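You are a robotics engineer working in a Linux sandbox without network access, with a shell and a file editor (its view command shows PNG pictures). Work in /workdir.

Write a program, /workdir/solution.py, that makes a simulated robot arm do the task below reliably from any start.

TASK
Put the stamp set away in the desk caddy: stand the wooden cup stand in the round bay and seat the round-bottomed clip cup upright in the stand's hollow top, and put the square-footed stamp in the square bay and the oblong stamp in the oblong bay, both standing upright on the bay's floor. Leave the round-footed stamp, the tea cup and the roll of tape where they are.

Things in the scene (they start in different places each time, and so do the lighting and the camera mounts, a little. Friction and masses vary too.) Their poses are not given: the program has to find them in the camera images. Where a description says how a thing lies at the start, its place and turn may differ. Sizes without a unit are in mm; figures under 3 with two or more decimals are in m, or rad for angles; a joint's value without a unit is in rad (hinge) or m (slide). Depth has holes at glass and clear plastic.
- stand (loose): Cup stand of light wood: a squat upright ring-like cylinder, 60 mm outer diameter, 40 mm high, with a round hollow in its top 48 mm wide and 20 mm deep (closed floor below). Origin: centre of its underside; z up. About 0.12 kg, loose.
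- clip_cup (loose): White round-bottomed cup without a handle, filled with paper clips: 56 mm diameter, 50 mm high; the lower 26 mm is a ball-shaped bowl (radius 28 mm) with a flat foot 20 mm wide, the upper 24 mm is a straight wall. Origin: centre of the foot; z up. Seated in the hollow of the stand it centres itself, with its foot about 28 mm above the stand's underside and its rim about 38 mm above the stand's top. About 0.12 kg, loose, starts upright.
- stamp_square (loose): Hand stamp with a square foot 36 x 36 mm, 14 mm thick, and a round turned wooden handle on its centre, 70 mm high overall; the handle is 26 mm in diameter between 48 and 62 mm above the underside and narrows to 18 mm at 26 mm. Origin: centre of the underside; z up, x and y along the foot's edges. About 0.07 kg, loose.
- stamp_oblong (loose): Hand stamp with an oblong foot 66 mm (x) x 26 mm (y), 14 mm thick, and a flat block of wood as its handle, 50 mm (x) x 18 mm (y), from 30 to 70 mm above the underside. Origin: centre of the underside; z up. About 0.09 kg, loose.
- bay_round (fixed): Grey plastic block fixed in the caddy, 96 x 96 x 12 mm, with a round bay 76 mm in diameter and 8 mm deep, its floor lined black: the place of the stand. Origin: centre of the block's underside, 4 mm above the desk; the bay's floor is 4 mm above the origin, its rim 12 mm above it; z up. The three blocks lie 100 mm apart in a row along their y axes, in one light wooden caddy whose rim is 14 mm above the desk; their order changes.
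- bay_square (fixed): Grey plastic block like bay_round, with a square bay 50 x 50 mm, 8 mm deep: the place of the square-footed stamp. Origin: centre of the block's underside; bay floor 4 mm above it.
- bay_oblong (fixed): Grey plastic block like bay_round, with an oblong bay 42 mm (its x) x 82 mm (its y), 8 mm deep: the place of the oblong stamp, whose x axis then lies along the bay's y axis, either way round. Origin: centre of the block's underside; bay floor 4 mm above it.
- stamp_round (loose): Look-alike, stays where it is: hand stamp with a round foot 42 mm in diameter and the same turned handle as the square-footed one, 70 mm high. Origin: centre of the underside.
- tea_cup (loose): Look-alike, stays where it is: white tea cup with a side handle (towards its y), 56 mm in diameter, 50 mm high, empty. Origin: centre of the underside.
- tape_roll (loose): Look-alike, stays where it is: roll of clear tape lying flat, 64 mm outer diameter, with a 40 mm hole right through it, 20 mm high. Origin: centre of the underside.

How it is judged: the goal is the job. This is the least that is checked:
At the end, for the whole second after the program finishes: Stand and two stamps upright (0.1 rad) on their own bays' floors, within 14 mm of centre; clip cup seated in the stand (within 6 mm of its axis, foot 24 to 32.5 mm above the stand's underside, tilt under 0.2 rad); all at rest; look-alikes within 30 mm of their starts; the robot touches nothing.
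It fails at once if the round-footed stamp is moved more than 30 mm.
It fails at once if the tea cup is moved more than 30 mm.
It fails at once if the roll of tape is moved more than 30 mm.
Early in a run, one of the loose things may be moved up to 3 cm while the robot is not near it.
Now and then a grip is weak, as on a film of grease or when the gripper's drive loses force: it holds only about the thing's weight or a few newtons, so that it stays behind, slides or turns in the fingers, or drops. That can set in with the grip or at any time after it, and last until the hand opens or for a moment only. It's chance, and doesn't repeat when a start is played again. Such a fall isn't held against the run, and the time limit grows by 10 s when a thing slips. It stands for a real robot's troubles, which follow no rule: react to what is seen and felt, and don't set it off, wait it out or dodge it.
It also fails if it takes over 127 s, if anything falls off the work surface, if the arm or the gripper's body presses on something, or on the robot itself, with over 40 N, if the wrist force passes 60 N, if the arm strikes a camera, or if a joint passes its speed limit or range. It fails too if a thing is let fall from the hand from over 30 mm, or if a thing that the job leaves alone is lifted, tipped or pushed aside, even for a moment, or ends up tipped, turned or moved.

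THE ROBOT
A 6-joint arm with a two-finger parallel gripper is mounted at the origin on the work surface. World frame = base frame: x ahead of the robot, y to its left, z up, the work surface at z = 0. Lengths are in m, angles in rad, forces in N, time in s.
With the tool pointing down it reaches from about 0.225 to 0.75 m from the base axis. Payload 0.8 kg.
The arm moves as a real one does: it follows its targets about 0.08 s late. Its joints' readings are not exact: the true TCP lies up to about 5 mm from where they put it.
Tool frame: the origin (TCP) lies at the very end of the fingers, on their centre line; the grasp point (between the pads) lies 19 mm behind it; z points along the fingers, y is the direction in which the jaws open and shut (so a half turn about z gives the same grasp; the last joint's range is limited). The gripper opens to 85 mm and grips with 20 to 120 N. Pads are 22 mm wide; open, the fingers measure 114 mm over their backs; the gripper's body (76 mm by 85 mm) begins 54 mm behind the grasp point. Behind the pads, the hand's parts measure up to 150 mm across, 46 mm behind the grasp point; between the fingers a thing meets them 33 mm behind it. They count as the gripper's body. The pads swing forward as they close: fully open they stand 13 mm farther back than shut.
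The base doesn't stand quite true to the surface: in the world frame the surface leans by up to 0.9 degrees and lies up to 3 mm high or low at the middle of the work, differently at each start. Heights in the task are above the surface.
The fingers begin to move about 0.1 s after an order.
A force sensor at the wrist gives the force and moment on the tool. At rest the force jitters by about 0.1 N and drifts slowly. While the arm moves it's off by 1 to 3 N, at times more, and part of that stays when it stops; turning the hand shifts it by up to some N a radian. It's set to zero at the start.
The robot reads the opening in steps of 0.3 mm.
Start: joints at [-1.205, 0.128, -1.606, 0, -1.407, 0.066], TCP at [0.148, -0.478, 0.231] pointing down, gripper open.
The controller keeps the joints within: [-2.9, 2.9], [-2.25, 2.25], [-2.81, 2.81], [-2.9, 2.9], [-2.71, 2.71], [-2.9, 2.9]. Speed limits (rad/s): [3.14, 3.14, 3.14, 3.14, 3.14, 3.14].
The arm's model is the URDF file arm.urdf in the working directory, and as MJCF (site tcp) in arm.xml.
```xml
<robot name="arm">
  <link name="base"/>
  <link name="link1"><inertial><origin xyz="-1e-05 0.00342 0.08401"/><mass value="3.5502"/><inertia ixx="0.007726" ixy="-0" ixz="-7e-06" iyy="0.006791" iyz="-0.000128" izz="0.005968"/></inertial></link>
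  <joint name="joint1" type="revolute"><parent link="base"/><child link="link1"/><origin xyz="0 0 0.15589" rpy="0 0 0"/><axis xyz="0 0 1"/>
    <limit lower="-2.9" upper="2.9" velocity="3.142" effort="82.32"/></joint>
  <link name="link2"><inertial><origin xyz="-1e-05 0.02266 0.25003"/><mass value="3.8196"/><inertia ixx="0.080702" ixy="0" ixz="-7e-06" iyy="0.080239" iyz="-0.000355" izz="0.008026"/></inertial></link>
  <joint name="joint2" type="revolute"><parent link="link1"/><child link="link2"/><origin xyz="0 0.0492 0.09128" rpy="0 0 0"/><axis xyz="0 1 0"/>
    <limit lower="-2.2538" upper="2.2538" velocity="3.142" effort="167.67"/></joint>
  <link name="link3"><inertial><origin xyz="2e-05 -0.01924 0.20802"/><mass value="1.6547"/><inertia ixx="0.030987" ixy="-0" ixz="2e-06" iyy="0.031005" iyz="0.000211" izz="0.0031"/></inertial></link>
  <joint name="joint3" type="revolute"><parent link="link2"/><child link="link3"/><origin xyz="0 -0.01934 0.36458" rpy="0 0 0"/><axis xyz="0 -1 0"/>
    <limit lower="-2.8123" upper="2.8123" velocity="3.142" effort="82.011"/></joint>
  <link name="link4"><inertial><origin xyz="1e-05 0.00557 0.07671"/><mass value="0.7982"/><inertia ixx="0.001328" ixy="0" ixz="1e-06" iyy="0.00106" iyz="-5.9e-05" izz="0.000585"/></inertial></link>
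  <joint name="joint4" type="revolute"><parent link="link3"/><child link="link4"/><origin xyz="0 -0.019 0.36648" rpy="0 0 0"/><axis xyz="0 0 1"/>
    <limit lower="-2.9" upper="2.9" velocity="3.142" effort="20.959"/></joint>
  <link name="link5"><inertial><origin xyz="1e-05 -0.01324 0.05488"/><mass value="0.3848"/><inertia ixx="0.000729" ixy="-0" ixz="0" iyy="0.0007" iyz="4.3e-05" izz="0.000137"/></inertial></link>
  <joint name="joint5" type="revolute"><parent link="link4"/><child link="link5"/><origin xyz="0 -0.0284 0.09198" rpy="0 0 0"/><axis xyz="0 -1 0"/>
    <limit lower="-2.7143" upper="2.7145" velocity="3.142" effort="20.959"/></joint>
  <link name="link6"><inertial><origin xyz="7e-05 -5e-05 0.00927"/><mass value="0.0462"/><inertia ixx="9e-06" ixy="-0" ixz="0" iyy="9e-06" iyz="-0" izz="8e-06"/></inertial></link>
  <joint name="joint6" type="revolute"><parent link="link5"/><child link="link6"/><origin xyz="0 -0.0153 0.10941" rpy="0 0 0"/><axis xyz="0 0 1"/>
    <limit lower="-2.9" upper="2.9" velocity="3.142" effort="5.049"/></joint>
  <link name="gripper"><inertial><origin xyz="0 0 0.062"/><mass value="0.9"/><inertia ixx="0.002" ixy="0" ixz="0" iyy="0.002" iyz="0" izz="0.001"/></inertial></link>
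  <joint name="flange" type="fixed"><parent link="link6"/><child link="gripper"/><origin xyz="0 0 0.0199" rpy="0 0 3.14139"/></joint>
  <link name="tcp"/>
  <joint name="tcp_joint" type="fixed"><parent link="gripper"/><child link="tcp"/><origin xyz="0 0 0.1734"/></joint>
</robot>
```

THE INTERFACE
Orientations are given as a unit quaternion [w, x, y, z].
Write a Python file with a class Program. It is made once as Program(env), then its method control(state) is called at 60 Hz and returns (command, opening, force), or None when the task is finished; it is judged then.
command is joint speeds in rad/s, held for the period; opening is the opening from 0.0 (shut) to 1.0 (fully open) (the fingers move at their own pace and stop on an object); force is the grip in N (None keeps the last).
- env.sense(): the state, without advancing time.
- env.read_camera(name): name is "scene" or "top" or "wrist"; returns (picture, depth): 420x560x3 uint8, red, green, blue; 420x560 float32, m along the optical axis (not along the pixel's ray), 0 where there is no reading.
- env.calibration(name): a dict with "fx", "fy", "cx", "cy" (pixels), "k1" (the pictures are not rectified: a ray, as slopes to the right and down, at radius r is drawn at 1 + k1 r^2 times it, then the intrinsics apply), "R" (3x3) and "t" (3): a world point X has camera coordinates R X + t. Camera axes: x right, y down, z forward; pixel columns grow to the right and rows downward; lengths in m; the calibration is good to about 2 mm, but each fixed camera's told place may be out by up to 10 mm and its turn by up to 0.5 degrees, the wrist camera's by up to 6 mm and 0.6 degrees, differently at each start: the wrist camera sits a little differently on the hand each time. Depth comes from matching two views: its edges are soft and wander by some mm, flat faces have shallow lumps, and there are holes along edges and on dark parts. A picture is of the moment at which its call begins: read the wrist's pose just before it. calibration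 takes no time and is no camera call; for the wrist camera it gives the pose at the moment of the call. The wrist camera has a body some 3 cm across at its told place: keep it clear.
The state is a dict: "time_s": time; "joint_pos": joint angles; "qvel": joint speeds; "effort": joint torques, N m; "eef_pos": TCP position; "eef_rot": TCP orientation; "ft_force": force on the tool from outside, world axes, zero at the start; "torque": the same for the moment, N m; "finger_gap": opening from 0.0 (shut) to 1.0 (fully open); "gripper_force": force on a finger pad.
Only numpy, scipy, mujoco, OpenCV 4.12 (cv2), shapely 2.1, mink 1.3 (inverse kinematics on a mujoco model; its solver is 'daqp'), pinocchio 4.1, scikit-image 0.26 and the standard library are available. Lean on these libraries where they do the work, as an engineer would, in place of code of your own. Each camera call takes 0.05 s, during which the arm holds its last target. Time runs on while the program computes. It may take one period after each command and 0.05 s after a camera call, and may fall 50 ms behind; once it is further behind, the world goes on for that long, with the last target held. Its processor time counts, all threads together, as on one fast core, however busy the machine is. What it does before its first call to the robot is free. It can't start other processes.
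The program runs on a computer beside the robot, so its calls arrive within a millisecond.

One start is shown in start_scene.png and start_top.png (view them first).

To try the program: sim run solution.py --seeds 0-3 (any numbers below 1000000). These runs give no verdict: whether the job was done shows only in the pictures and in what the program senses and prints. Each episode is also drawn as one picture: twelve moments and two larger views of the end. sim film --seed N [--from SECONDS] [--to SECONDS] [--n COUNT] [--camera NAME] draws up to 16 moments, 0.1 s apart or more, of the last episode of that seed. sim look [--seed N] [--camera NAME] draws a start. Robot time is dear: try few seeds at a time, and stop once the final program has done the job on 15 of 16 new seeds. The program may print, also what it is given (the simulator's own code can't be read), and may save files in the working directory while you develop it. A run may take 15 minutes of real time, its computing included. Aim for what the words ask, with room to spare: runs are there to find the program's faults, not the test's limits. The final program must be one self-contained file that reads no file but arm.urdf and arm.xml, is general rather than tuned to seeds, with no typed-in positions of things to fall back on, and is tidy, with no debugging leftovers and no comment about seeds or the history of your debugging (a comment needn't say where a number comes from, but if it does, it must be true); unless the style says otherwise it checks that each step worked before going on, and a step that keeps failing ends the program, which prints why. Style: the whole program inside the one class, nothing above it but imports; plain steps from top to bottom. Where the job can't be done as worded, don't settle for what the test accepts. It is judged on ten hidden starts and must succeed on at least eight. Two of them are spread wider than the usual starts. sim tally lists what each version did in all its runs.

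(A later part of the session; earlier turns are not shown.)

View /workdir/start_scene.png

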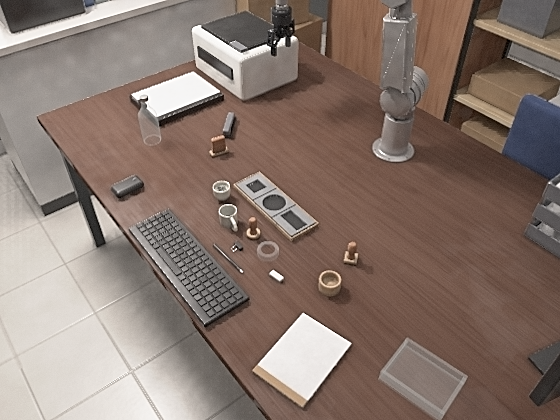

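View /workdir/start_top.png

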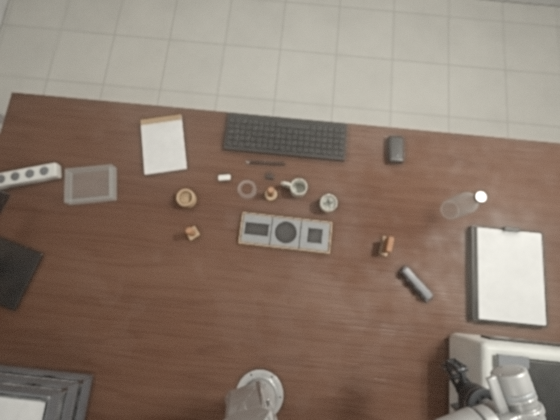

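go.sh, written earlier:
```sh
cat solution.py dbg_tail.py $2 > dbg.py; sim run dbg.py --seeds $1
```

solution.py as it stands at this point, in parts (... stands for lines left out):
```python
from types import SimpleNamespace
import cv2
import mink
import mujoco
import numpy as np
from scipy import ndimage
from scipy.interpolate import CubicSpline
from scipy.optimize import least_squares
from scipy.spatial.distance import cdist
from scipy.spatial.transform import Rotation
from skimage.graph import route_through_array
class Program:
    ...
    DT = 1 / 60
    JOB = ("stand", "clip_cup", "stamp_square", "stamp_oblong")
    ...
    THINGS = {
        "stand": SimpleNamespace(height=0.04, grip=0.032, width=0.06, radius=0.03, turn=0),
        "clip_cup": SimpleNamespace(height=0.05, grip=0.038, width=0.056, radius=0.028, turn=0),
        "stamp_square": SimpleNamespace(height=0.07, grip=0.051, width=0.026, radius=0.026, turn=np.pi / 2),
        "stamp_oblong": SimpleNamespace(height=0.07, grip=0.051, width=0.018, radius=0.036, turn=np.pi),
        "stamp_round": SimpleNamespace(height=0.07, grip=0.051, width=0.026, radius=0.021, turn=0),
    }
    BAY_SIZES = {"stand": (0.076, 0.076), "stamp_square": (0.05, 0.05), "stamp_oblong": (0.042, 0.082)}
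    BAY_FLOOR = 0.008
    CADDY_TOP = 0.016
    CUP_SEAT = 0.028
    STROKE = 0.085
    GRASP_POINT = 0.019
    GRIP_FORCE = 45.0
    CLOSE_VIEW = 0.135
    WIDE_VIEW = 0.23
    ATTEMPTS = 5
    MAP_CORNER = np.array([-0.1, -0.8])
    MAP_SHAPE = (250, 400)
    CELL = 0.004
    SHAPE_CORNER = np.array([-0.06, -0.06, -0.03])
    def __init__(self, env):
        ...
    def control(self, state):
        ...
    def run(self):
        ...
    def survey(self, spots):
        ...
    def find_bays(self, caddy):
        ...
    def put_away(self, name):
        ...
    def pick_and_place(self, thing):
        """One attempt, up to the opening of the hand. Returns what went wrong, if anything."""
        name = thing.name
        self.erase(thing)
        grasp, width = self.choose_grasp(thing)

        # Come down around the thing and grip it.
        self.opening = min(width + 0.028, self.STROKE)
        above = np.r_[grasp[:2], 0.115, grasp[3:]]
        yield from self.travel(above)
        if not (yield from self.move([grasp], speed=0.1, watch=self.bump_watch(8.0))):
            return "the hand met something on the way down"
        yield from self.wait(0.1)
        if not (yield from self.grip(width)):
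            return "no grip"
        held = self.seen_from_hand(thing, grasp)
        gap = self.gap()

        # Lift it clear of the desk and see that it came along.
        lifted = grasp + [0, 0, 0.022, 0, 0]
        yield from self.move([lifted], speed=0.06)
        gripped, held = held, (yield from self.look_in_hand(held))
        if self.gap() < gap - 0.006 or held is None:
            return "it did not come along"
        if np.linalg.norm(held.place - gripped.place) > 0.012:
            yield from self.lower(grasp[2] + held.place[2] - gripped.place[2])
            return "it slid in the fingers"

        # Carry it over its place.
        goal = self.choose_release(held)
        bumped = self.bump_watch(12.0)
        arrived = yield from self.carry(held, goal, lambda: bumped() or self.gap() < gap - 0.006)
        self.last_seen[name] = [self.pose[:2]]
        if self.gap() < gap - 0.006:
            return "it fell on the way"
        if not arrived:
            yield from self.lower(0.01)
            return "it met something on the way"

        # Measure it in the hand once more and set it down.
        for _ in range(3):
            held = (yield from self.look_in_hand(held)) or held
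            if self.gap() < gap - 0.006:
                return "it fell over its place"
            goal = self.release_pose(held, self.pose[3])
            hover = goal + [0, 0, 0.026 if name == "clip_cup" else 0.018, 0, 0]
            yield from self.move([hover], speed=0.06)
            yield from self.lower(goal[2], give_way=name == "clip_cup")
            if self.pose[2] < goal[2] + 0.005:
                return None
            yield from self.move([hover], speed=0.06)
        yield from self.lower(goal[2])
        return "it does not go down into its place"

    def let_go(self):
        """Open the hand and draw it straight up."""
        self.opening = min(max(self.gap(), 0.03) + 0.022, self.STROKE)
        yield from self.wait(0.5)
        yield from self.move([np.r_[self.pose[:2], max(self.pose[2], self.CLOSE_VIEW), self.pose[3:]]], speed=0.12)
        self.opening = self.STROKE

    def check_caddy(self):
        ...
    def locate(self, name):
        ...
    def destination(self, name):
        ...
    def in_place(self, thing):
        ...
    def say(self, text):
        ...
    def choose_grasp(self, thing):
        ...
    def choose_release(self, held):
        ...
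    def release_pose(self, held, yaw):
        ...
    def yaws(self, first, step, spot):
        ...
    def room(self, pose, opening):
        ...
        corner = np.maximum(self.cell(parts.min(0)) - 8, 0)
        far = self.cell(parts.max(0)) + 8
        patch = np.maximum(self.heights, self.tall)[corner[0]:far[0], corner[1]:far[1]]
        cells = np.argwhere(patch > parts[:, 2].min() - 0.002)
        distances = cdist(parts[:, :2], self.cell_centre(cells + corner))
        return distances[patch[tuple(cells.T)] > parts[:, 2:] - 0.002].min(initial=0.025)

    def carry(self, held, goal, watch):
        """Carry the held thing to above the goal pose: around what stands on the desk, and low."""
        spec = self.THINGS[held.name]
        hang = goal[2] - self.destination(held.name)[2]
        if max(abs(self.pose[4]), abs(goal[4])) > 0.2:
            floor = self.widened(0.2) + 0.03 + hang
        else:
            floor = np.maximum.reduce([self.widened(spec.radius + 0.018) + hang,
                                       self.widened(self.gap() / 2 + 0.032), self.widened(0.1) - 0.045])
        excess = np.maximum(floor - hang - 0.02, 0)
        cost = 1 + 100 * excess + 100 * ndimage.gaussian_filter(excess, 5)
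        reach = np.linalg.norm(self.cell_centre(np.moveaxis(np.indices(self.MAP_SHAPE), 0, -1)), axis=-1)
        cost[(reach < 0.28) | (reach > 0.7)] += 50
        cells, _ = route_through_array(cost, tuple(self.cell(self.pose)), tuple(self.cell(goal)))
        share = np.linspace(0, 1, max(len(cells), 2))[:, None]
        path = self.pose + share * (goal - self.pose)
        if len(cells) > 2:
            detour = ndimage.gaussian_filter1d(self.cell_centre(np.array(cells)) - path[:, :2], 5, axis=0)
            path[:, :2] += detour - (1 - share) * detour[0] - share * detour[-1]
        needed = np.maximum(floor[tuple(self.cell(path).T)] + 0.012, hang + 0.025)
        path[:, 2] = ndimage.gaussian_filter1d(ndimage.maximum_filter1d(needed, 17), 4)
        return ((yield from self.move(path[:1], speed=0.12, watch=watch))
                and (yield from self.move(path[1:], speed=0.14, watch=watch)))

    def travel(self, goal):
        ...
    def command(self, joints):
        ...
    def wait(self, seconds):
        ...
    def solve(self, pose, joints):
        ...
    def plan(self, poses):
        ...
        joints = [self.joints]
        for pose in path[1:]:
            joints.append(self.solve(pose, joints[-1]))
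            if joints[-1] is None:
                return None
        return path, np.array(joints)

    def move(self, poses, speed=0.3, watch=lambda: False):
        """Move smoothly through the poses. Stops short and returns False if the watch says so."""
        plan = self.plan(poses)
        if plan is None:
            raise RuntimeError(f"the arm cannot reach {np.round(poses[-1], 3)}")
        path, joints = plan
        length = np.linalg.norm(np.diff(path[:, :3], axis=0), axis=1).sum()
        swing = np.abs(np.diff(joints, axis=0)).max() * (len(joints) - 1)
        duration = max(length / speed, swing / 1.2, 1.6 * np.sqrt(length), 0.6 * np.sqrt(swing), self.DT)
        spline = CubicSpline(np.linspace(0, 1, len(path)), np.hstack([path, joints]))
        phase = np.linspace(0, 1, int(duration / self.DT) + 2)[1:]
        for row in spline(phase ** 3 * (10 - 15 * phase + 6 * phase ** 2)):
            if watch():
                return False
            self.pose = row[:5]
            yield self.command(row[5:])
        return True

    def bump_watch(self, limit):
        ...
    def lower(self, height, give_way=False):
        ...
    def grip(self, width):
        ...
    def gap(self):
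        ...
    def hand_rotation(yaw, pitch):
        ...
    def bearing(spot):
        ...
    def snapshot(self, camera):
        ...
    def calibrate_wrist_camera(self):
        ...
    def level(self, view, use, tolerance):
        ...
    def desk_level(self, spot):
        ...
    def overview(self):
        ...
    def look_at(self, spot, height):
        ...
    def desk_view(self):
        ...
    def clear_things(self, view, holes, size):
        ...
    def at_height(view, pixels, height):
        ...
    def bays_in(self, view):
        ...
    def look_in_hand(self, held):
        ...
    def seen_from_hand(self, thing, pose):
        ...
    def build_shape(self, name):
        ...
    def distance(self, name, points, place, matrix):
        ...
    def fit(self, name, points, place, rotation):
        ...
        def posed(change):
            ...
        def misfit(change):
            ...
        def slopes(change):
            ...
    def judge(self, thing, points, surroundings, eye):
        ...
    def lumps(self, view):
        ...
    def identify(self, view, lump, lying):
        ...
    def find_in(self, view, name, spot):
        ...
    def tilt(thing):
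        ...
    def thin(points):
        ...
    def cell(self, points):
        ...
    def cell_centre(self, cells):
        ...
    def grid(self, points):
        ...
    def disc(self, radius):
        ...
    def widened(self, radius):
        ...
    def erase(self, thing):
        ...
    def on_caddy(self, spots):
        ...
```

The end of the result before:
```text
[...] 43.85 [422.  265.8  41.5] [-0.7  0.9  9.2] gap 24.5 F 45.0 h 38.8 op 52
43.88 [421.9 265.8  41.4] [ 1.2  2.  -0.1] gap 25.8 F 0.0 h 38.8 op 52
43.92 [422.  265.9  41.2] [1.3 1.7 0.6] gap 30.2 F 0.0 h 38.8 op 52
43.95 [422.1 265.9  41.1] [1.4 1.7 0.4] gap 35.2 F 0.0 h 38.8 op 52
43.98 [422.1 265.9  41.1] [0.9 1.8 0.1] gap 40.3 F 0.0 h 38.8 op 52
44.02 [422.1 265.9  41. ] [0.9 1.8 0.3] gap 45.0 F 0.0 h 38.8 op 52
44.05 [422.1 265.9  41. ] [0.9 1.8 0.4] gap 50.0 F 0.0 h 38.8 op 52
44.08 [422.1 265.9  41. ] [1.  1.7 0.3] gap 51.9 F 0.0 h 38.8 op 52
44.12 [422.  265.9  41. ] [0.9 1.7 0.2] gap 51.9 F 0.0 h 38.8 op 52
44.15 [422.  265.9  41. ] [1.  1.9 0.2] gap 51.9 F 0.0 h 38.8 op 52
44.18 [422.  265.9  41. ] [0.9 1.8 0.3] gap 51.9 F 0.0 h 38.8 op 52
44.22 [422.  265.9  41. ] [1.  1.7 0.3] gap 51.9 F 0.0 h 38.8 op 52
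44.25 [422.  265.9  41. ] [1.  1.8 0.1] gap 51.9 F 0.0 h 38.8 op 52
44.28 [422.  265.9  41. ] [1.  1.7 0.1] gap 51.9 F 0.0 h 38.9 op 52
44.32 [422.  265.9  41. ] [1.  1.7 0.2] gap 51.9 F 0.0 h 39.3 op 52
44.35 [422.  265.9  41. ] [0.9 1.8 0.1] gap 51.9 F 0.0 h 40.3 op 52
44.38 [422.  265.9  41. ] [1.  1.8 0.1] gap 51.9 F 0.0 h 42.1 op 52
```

```bash
cd /workdir; cat > ed.py <<'E'
s=open('solution.py').read()
def rep(a,b):
    global s
    assert s.count(a)==1,a
    s=s.replace(a,b)
def between(a,b,new):
    global s
    i=s.index(a);j=s.index(b,i);s=s[:i]+new+s[j:]
def save(): open('solution.py','w').write(s)
E
python - <<'E'
exec(open('ed.py').read())
between('        held = self.seen_from_hand(thing, grasp)','        # Measure it in the hand once more','''        gripped, gap = self.seen_from_hand(thing, grasp), self.gap()

        def lost():
            return self.gap() < gap - 0.006

        # Lift it and carry it over its place. Whenever the grip changes, stop and look at it.
        yield from self.move([grasp + [0, 0, 0.022, 0, 0]], speed=0.08)
        held = gripped
        for _ in range(4):
            self.last_seen[name] = [self.pose[:2]]
            held = yield from self.look_in_hand(held)
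            if lost():
                return "it dropped out of the hand"
            if held is None or np.linalg.norm(held.place - gripped.place) > 0.015:
                yield from self.put_down_here(held or gripped)
                return "it slipped in the fingers"
            bumped, force = self.bump_watch(10.0), self.state["gripper_force"]
            if (yield from self.carry(held, lambda: bumped() or lost() or self.state["gripper_force"] < 0.4 * force)):
                break
        else:
            yield from self.put_down_here(held)
            return "it cannot be carried to its place"
        self.last_seen[name] = [self.pose[:2]]

''')
rep('''            if self.gap() < gap - 0.006:
                return "it fell over its place"''','''            if lost():
                return "it dropped over its place"''')
rep('''    def let_go(self):''','''    def put_down_here(self, held):
        """Bring a badly held thing down onto whatever is under it."""
        hand = self.hand_rotation(*self.pose[3:])
        skin = self.pose[:3] + hand.apply(held.place + held.rotation.apply(self.skins[held.name]))
        drop = np.min(skin[:, 2] - self.heights[tuple(self.cell(skin).T)])
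        lean = (hand * held.rotation).apply([0, 0, 1])
        if drop < 0.004 and lean[2] > 0.7:
            # It has landed and been dragged askew: bring its top back over its foot.
            yield from self.move([self.pose - np.r_[lean[:2] * self.THINGS[held.name].height * 0.9, 0, 0, 0]], speed=0.06)
        if drop > 0.002:
            yield from self.lower(self.pose[2] - drop)

    def let_go(self):''')
rep('''    def carry(self, held, goal, watch):
        """Carry the held thing to above the goal pose: around what stands on the desk, and low."""
        spec = self.THINGS[held.name]
''','''    def carry(self, held, watch):
        """Carry the held thing to above its place: around what stands on the desk, and low."""
        spec, goal = self.THINGS[held.name], self.choose_release(held)
''')
rep("path[:1], speed=0.12","path[:1], speed=0.15")
rep("path[1:], speed=0.14","path[1:], speed=0.13")
between('        duration = max(length / speed','        for row in spline','''        spline = CubicSpline(np.linspace(0, 1, len(path)), np.hstack([path, joints]))
        # An even speed, eased in and out with a raised cosine.
        cruise = max(length / speed, swing / 1.8, self.DT)
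        ease = np.clip(max(length / cruise / 0.8, swing / cruise / 3.5), 0.25, 0.6)
        rate = np.convolve(np.ones(int(cruise / self.DT) + 1), np.hanning(int(ease / self.DT) + 2)[1:-1])
''')
rep("spline(phase ** 3 * (10 - 15 * phase + 6 * phase ** 2))","spline(np.cumsum(rate) / rate.sum())")
rep("def move(self, poses, speed=0.3,","def move(self, poses, speed=0.45,")
rep("[grasp], speed=0.1,","[grasp], speed=0.12,")
rep("self.pose[3:]]], speed=0.12)","self.pose[3:]]], speed=0.18)")
save()
E
sh go.sh 10-15 | grep -v "grasp yaw.*room 25\|is in its place"
```

```text
seed 10: ran (59.4 s, 2.35 s of it while the program computed)
  peaks (forces smoothed over 0.04 s; joint_speed as a share of its limit): {'wrist_N': 9.35, 'joint_speed': 0.56}
  printed:
    id f8ef0a
       8.8 s  cam [-3.6 -3.8  1.6] bays [('stand', array([420.6, -78.9])), ('stamp_oblong', array([ 410.4, -178.9])), ('stamp_square', array([430.7,  21.2]))]
      10.3 s    #9 see stand [611.6 158.7   0.1] off  tilt 0.001 1354 1354
      13.4 s    #10 hand [ 0.2 -0.6 12.3] axis [   0.3    1.5 -100. ] 2063 2063 gap 59.4 F 41
      17.2 s    #11 hand [ 0.4 -0.7 12.3] axis [  -0.3    1.  -100. ] 2081 2081 gap 59.4 F 41
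      19.1 s    lowered to 0.5 side [0. 0.] Fmax [1.1 0.5 5.5] Fend [-0.8  0.1  5. ]
      22.1 s    #12 see stand [422.  -78.2   8. ] off [1.3 0.7 0. ] tilt 0.005 1339 1339
      23.4 s    #13 see clip_cup [547.   80.4  -0.4] off  tilt 0.008 1066 1066
      26.4 s    #14 hand [ 0.5 -0.5 18.6] axis [  -0.4    0.4 -100. ] 1634 1634 gap 54.7 F 48
      28.8 s    #15 hand [ 0.8 -0.6 18.4] axis [  -0.8    0.7 -100. ] 1605 1605 gap 54.7 F 48
      31.2 s    lowered to -0.6 side [0. 0.] Fmax [1.4 0.7 7.2] Fend [-1.4 -0.1  7.1]
      33.3 s    #16 see clip_cup [421.6 -77.3  36. ] off [-0.4  0.9 -0. ] tilt 0.006 1252 1252
      34.9 s    #17 see stamp_square [510.3 234.4   0.4] off  tilt 0.022 443 443
      37.9 s    #18 hand [ 0.2 -0.  31.2] axis [   0.    -0.4 -100. ] 810 810 gap 24.5 F 44
      40.4 s    #19 hand [ 0.1 -0.4 31.1] axis [  -0.1    0.5 -100. ] 809 809 gap 24.5 F 44
      42.4 s    lowered to -0.3 side [0. 0.] Fmax [ 1.4  1.2 10.4] Fend [-1.3 -0.4  9.8]
      44.5 s    #20 see stamp_square [430.1  22.6   8.4] off [-0.6  1.4  0.4] tilt 0.032 431 431
      46.0 s    #21 see stamp_oblong [ 586.5 -183.3    0.2] off  tilt 0.012 535 535
      49.4 s    #22 hand [-1.5 -2.2 30.8] axis [  0.6   7.2 -99.7] 799 791 gap 17.3 F 48
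      51.5 s    #23 hand [-1.4 -2.  30.8] axis [  0.6   6.9 -99.8] 783 773 gap 17.3 F 48
      53.3 s    lowered to 1.3 side [0. 0.] Fmax [1.  0.9 9.8] Fend [-0.9  0.9  9.7]
      56.3 s    #24 see stamp_oblong [ 413.  -176.9    8.2] off [2.6 1.9 0.2] tilt 0.005 572 572
      57.6 s  everything is put away
seed 11: ran (65.55 s, 2.93 s of it while the program computed)
  peaks (forces smoothed over 0.04 s; joint_speed as a share of its limit): {'wrist_N': 10.14, 'joint_speed': 0.55}
  printed:
    id c6d830
      10.7 s  cam [-4.7  1.2  0.3] bays [('stand', array([474.7, 138.6])), ('stamp_oblong', array([460.9,  39.9])), ('stamp_square', array([447.8, -58.7]))]
      12.5 s    #11 see stand [ 574.6 -428.2   -0. ] off  tilt 0.004 1325 1325
      15.5 s    #12 hand [-0.2  0.1 13.5] axis [  -0.1   -0.9 -100. ] 1915 1915 gap 57.2 F 52
      21.1 s    #13 hand [-0.1  0.5 13.4] axis [  -0.3   -1.4 -100. ] 1927 1927 gap 57.2 F 52
      23.1 s    lowered to -0.3 side [0. 0.] Fmax [ 1.8  0.7 10.9] Fend [-1.7 -0.1 10.3]
      25.7 s    #14 see stand [476.2 137.8   7.9] off [ 1.5 -0.8 -0.1] tilt 0.005 1400 1400
      27.0 s    #15 see clip_cup [566.5 -36.8  -0.7] off  tilt 0.012 1154 1154
      30.0 s    #16 hand [ 1.   0.3 19. ] axis [  -1.1   -0.9 -100. ] 1644 1644 gap 54.4 F 48
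      32.4 s    #17 hand [ 1.3  0.2 18.9] axis [  -1.8   -0.5 -100. ] 1615 1615 gap 54.4 F 48
      34.8 s    lowered to -1.3 side [-0.  0.] Fmax [1.4 0.6 6.1] Fend [-1.2  0.3  6.1]
      36.9 s    #18 see clip_cup [475.4 137.8  35.5] off [-0.8  0.  -0.5] tilt 0.006 1219 1219
      38.6 s    #19 see stamp_square [ 531.9 -223.8   -0. ] off  tilt 0.014 448 448
      41.6 s    #20 hand [ 0.9 -0.3 31.9] axis [  -1.2    0.4 -100. ] 849 849 gap 24.5 F 44
      43.8 s    #21 hand [ 1.  -0.4 31.9] axis [  -1.7    0.9 -100. ] 870 870 gap 24.5 F 44
      45.8 s    lowered to -1.1 side [0. 0.] Fmax [ 1.5  2.7 10.3] Fend [-1.4  2.6 10. ]
      48.1 s    #22 see stamp_square [447.  -58.2   8. ] off [-0.8  0.5 -0. ] tilt 0.002 432 432
      49.8 s    #23 see stamp_oblong [596.3 283.4  -0.1] off  tilt 0.016 619 619
      53.5 s    #24 hand [ 0.6  1.2 37.7] axis [   1.    2. -100.] 766 756 gap 17.3 F 50
      57.7 s    #25 hand [ 0.4  1.5 37.6] axis [   1.4    1.8 -100. ] 779 767 gap 17.3 F 50
      59.7 s    lowered to -0.9 side [0. 0.] Fmax [ 2.6  1.8 11.1] Fend [-2.5 -0.7 10.8]
      62.4 s    #26 see stamp_oblong [459.6  40.6   7.9] off [-1.3  0.7 -0.1] tilt 0.013 575 575
      63.6 s  everything is put away
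seed 12: ran (67.59 s, 2.46 s of it while the program computed)
  peaks (forces smoothed over 0.04 s; joint_speed as a share of its limit): {'wrist_N': 11.03, 'joint_speed': 0.55}
  printed:
    id 8e066e
      13.7 s  cam [ 2.3 -0.6 -3.3] bays [('stamp_square', array([463.5, 206.6])), ('stamp_oblong', array([454.1, 107.8])), ('stand', array([443.5,   9.1]))]
      15.0 s    #12 see stand [541.7 334.5   0. ] off  tilt 0.002 1333 1333
      18.0 s    #13 hand [ 0.1 -0.2 14.1] axis [   0.3   -0.2 -100. ] 2011 2011 gap 58.8 F 48
      21.4 s    #14 hand [ 0.1 -0.1 14.1] axis [   0.2   -0.2 -100. ] 1995 1995 gap 58.8 F 48
      23.5 s    lowered to -0.7 side [0. 0.] Fmax [ 3.1  0.5 12.2] Fend [-3.1  0.4 11.6]
      25.9 s    #15 see stand [444.    9.2   8. ] off [ 0.6  0.2 -0. ] tilt 0.001 1356 1356
      27.3 s    #16 see clip_cup [676.8 -76.8  -0.7] off  tilt 0.005 1119 1119
      30.4 s    #17 hand [ 1.3 -0.7 19.6] axis [  -2.3    1.  -100. ] 1614 1614 gap 54.4 F 48
      33.4 s    #18 hand [ 1.2 -0.1 19.3] axis [  -2.5    0.6 -100. ] 1598 1598 gap 54.4 F 48
      35.9 s    lowered to -1.5 side [0. 0.] Fmax [1.8 0.6 6.6] Fend [-1.8  0.1  6.5]
      37.9 s    #19 see clip_cup [443.3  10.   35.5] off [-0.7  0.8 -0.5] tilt 0.010 1271 1271
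      39.6 s    #20 see stamp_square [ 592.3 -344.1   -0. ] off  tilt 0.006 438 438
      42.6 s    #21 hand [ 1.7  0.3 32.2] axis [  -2.   -1. -100.] 815 815 gap 24.2 F 44
      48.6 s    #22 hand [ 1.8  0.6 32.2] axis [  -2.7   -1.3 -100. ] 815 815 gap 24.2 F 44
      50.7 s    lowered to -1.9 side [0. 0.] Fmax [ 2.3  1.3 10. ] Fend [-2.3 -0.5  9.8]
      53.1 s    #23 see stamp_square [462.5 207.9   8. ] off [-1.   1.3 -0. ] tilt 0.004 451 451
      54.6 s    #24 see stamp_oblong [606.3 -12.5  -0.1] off  tilt 0.035 460 460
      57.6 s    #25 hand [ 1.6 -0.1 32.3] axis [ -0.8   4.  -99.9] 834 824 gap 17.3 F 48
      60.0 s    #26 hand [ 1.6 -1.1 32.2] axis [ -0.7   4.8 -99.9] 808 804 gap 17.9 F 11
      61.7 s    lowered to 3.5 side [0. 0.] Fmax [ 2.3  1.7 10.6] Fend [-2.1  0.9  9.8]
      64.7 s    #27 see stamp_oblong [452.8 108.2   8. ] off [-1.4  0.4 -0. ] tilt 0.017 540 540
      65.8 s  everything is put away
seed 13: ran (64.51 s, 2.56 s of it while the program computed)
  peaks (forces smoothed over 0.04 s; joint_speed as a share of its limit): {'wrist_N': 9.78, 'joint_speed': 0.54}
  printed:
    id 988982
       9.6 s  cam [-0.1  2.8 -2.6] bays [('stamp_oblong', array([457.8, 255.7])), ('stamp_square', array([450.2, 155.6])), ('stand', array([443.5,  55.9]))]
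      10.8 s    #10 see stand [644.9 236.3   0. ] off  tilt 0.003 1306 1306
      13.8 s    #11 hand [-0.8 -0.3 14.1] axis [   0.6    0.3 -100. ] 2049 2049 gap 58.8 F 48
      16.6 s    #12 hand [-0.7 -0.3 14. ] axis [   0.4    0.  -100. ] 2015 2015 gap 58.8 F 48
      18.7 s    lowered to -1.3 side [0. 0.] Fmax [ 2.   0.7 12. ] Fend [-1.7  0.6 10.1]
      20.9 s    #13 see stand [445.2  55.5   8. ] off [ 1.7 -0.3  0. ] tilt 0.002 1343 1343
      22.7 s    #14 see clip_cup [ 601.9 -381.8   -0.6] off  tilt 0.002 1088 1088
      25.7 s    #15 hand [-0.3  0.1 20. ] axis [  -0.7   -0.7 -100. ] 1565 1565 gap 54.4 F 48
      30.2 s    #16 hand [-0.2  0.4 19.9] axis [  -0.7   -1.7 -100. ] 1568 1568 gap 54.4 F 48
      32.8 s    lowered to -2.0 side [0. 0.] Fmax [1.5 0.5 6.6] Fend [-1.5 -0.2  6.3]
      35.1 s    #17 see clip_cup [445.9  56.4  35.5] off [ 0.7  0.9 -0.5] tilt 0.005 1259 1259
      36.5 s    #18 see stamp_square [624.7 -61.2   0.2] off  tilt 0.004 445 445
      39.5 s    #19 hand [ 0.2 -0.2 32.6] axis [  -1.2    0.3 -100. ] 875 875 gap 24.5 F 44
      42.5 s    #20 hand [ 0.3  0.2 32.5] axis [  -1.3   -0.4 -100. ] 844 844 gap 24.5 F 44
      44.6 s    lowered to -1.1 side [0. 0.] Fmax [ 2.   0.7 10.7] Fend [-2.  -0.7 10.4]
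      46.9 s    #21 see stamp_square [450.5 155.9   8.1] off [0.2 0.3 0.1] tilt 0.008 443 443
      48.8 s    #22 see stamp_oblong [ 643.  -238.4    0. ] off  tilt 0.015 511 511
      51.8 s    #23 hand [ 0.9 -0.2 32.3] axis [ -0.2  -3.5 -99.9] 825 819 gap 17.3 F 48
      56.8 s    #24 hand [ 0.9 -0.6 32.3] axis [   0.1   -3.1 -100. ] 827 817 gap 17.3 F 48
      58.9 s    lowered to -1.1 side [0. 0.] Fmax [1.7 1.9 8.8] Fend [-1.6 -1.5  8.7]
      61.4 s    #25 see stamp_oblong [458.8 254.2   8. ] off [ 0.9 -1.5  0. ] tilt 0.012 524 524
      62.7 s  everything is put away
seed 14: ran (65.13 s, 2.48 s of it while the program computed)
  peaks (forces smoothed over 0.04 s; joint_speed as a share of its limit): {'wrist_N': 12.57, 'joint_speed': 0.55}
  printed:
    id 0a8d60
      10.2 s  cam [-2.4  1.2 -1.2] bays [('stand', array([443.9,  39.5])), ('stamp_square', array([432. , 139.3])), ('stamp_oblong', array([454.4, -59.3]))]
      11.7 s    #10 see stand [ 589.9 -251.2    0. ] off  tilt 0.002 1330 1330
      14.8 s    #11 hand [ 0.2 -0.4 14. ] axis [  -0.4    0.5 -100. ] 2066 2066 gap 57.6 F 48
      20.2 s    #12 hand [ 0.1 -0.3 14. ] axis [  -0.3    0.4 -100. ] 2024 2024 gap 57.6 F 48
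      22.3 s    lowered to -1.3 side [0. 0.] Fmax [ 2.3  0.4 12.4] Fend [-1.9 -0.2 10.4]
      24.6 s    #13 see stand [444.   39.7   8.1] off [0.1 0.2 0.1] tilt 0.006 1370 1370
      25.9 s    #14 see clip_cup [ 569.5 -128.2   -0.5] off  tilt 0.013 1169 1169
      29.0 s    #15 hand [ 1.2 -1.2 19.8] axis [ -2.5   2.2 -99.9] 1642 1642 gap 54.7 F 48
      31.4 s    #16 hand [ 1.1 -1.  19.5] axis [  -2.3    1.7 -100. ] 1597 1597 gap 54.7 F 48
      33.9 s    lowered to -1.6 side [0. 0.] Fmax [1.6 0.9 6.9] Fend [-1.6  0.8  6.6]
      35.9 s    #17 see clip_cup [443.8  40.5  35.7] off [-0.2  0.8 -0.3] tilt 0.013 1266 1266
      37.5 s    #18 see stamp_square [ 492.1 -259.6    0.2] off  tilt 0.007 445 445
      40.5 s    #19 hand [ 1.2 -0.1 32.2] axis [  -2.2    0.  -100. ] 868 868 gap 24.5 F 44
      45.0 s    #20 hand [ 1.4 -0.3 32.3] axis [  -2.9    0.5 -100. ] 846 846 gap 24.5 F 44
      47.1 s    lowered to -1.7 side [0. 0.] Fmax [ 2.   2.1 11.2] Fend [-1.9 -1.1 10.8]
      49.5 s    #21 see stamp_square [430.8 139.9   8.1] off [-1.3  0.6  0.1] tilt 0.004 437 437
      51.0 s    #22 see stamp_oblong [670.1 101.7   0.1] off  tilt 0.007 579 579
      54.7 s    #23 hand [-0.4 -1.3 32.3] axis [  -0.8   -1.9 -100. ] 837 829 gap 17.3 F 47
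      57.5 s    #24 hand [-0.4 -0.8 32.3] axis [  -0.7   -2.6 -100. ] 839 833 gap 17.3 F 47
      59.5 s    lowered to -0.5 side [0. 0.] Fmax [ 3.6  0.9 13.7] Fend [-3.5  0.3 12.9]
      62.2 s    #25 see stamp_oblong [453.9 -57.2   8.1] off [-0.4  2.1  0.1] tilt 0.011 584 584
      63.5 s  everything is put away
seed 15: ran (61.42 s, 1.83 s of it while the program computed)
  peaks (forces smoothed over 0.04 s; joint_speed as a share of its limit): {'wrist_N': 10.1, 'joint_speed': 0.55}
  printed:
    id a61e77
       9.8 s  cam [ 1.5 -5.4 -2.5] bays [('stamp_oblong', array([474. , 232.6])), ('stand', array([460.2, 133.6])), ('stamp_square', array([447. ,  35.6]))]
      11.2 s    #10 see stand [699.9   3.6   0. ] off  tilt 0.006 1304 1304
      14.6 s    #11 hand [ 0.  -0.6 14. ] axis [  -0.1    0.7 -100. ] 2007 2007 gap 58.8 F 48
      17.4 s    #12 hand [-0.1 -0.5 14. ] axis [   0.3    0.2 -100. ] 2011 2011 gap 58.8 F 48
      19.5 s    lowered to -1.5 side [0. 0.] Fmax [ 2.   0.6 11.7] Fend [-2.  -0.4 11. ]
      22.0 s    #13 see stand [460.2 133.3   8. ] off [-0.  -0.3 -0. ] tilt 0.006 1319 1319
      23.5 s    #14 see clip_cup [ 503.2 -244.    -0.7] off  tilt 0.010 1105 1105
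      26.5 s    #15 hand [ 1.  -1.2 19.8] axis [   0.7    1.4 -100. ] 1573 1573 gap 54.4 F 48
      30.4 s    #16 hand [ 1.2 -1.2 19.9] axis [   0.8    1.7 -100. ] 1562 1562 gap 54.4 F 48
      32.9 s    lowered to -2.2 side [0. 0.] Fmax [1.3 0.7 7.2] Fend [-1.2  0.7  7.2]
      35.1 s    #17 see clip_cup [459.9 132.8  35.4] off [-0.2 -0.6 -0.6] tilt 0.003 1198 1198
      36.7 s    #18 see stamp_square [ 659.1 -168.7    0.1] off  tilt 0.023 432 432
      39.7 s    #19 hand [ 1.  -0.3 32.1] axis [  -0.6    0.2 -100. ] 790 790 gap 24.5 F 44
      42.7 s    #20 hand [ 1.1 -0.4 32.1] axis [  -0.9   -0.3 -100. ] 803 803 gap 24.5 F 44
      44.8 s    lowered to -0.7 side [0. 0.] Fmax [1.  1.5 8.3] Fend [-0.9 -0.6  7.2]
      47.1 s    #21 see stamp_square [445.1  35.5   8. ] off [-1.9 -0.2  0. ] tilt 0.007 431 431
      48.8 s    #22 see stamp_oblong [602.4 314.8  -0.1] off  tilt 0.013 437 431
      51.8 s    #23 hand [ 3.3 -0.1 32.3] axis [  0.3   4.  -99.9] 776 752 gap 17.3 F 47
      53.8 s    #24 hand [ 3.4 -0.1 32.3] axis [ -0.2   3.8 -99.9] 794 784 gap 17.3 F 47
      55.9 s    lowered to -1.5 side [0. 0.] Fmax [1.8 1.9 8.7] Fend [-1.8 -1.5  8.1]
      58.4 s    #25 see stamp_oblong [472.5 232.8   8. ] off [-1.5  0.3 -0. ] tilt 0.002 532 532
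      59.6 s  everything is put away
seed 10 drawn, picture: /workdir/pics/film_15_10.png
seed 11 drawn, picture: /workdir/pics/film_15_11.png
seed 12 drawn, picture: /workdir/pics/film_15_12.png
seed 13 drawn, picture: /workdir/pics/film_15_13.png
seed 14 drawn, picture: /workdir/pics/film_15_14.png
seed 15 drawn, picture: /workdir/pics/film_15_15.png
6 run
```

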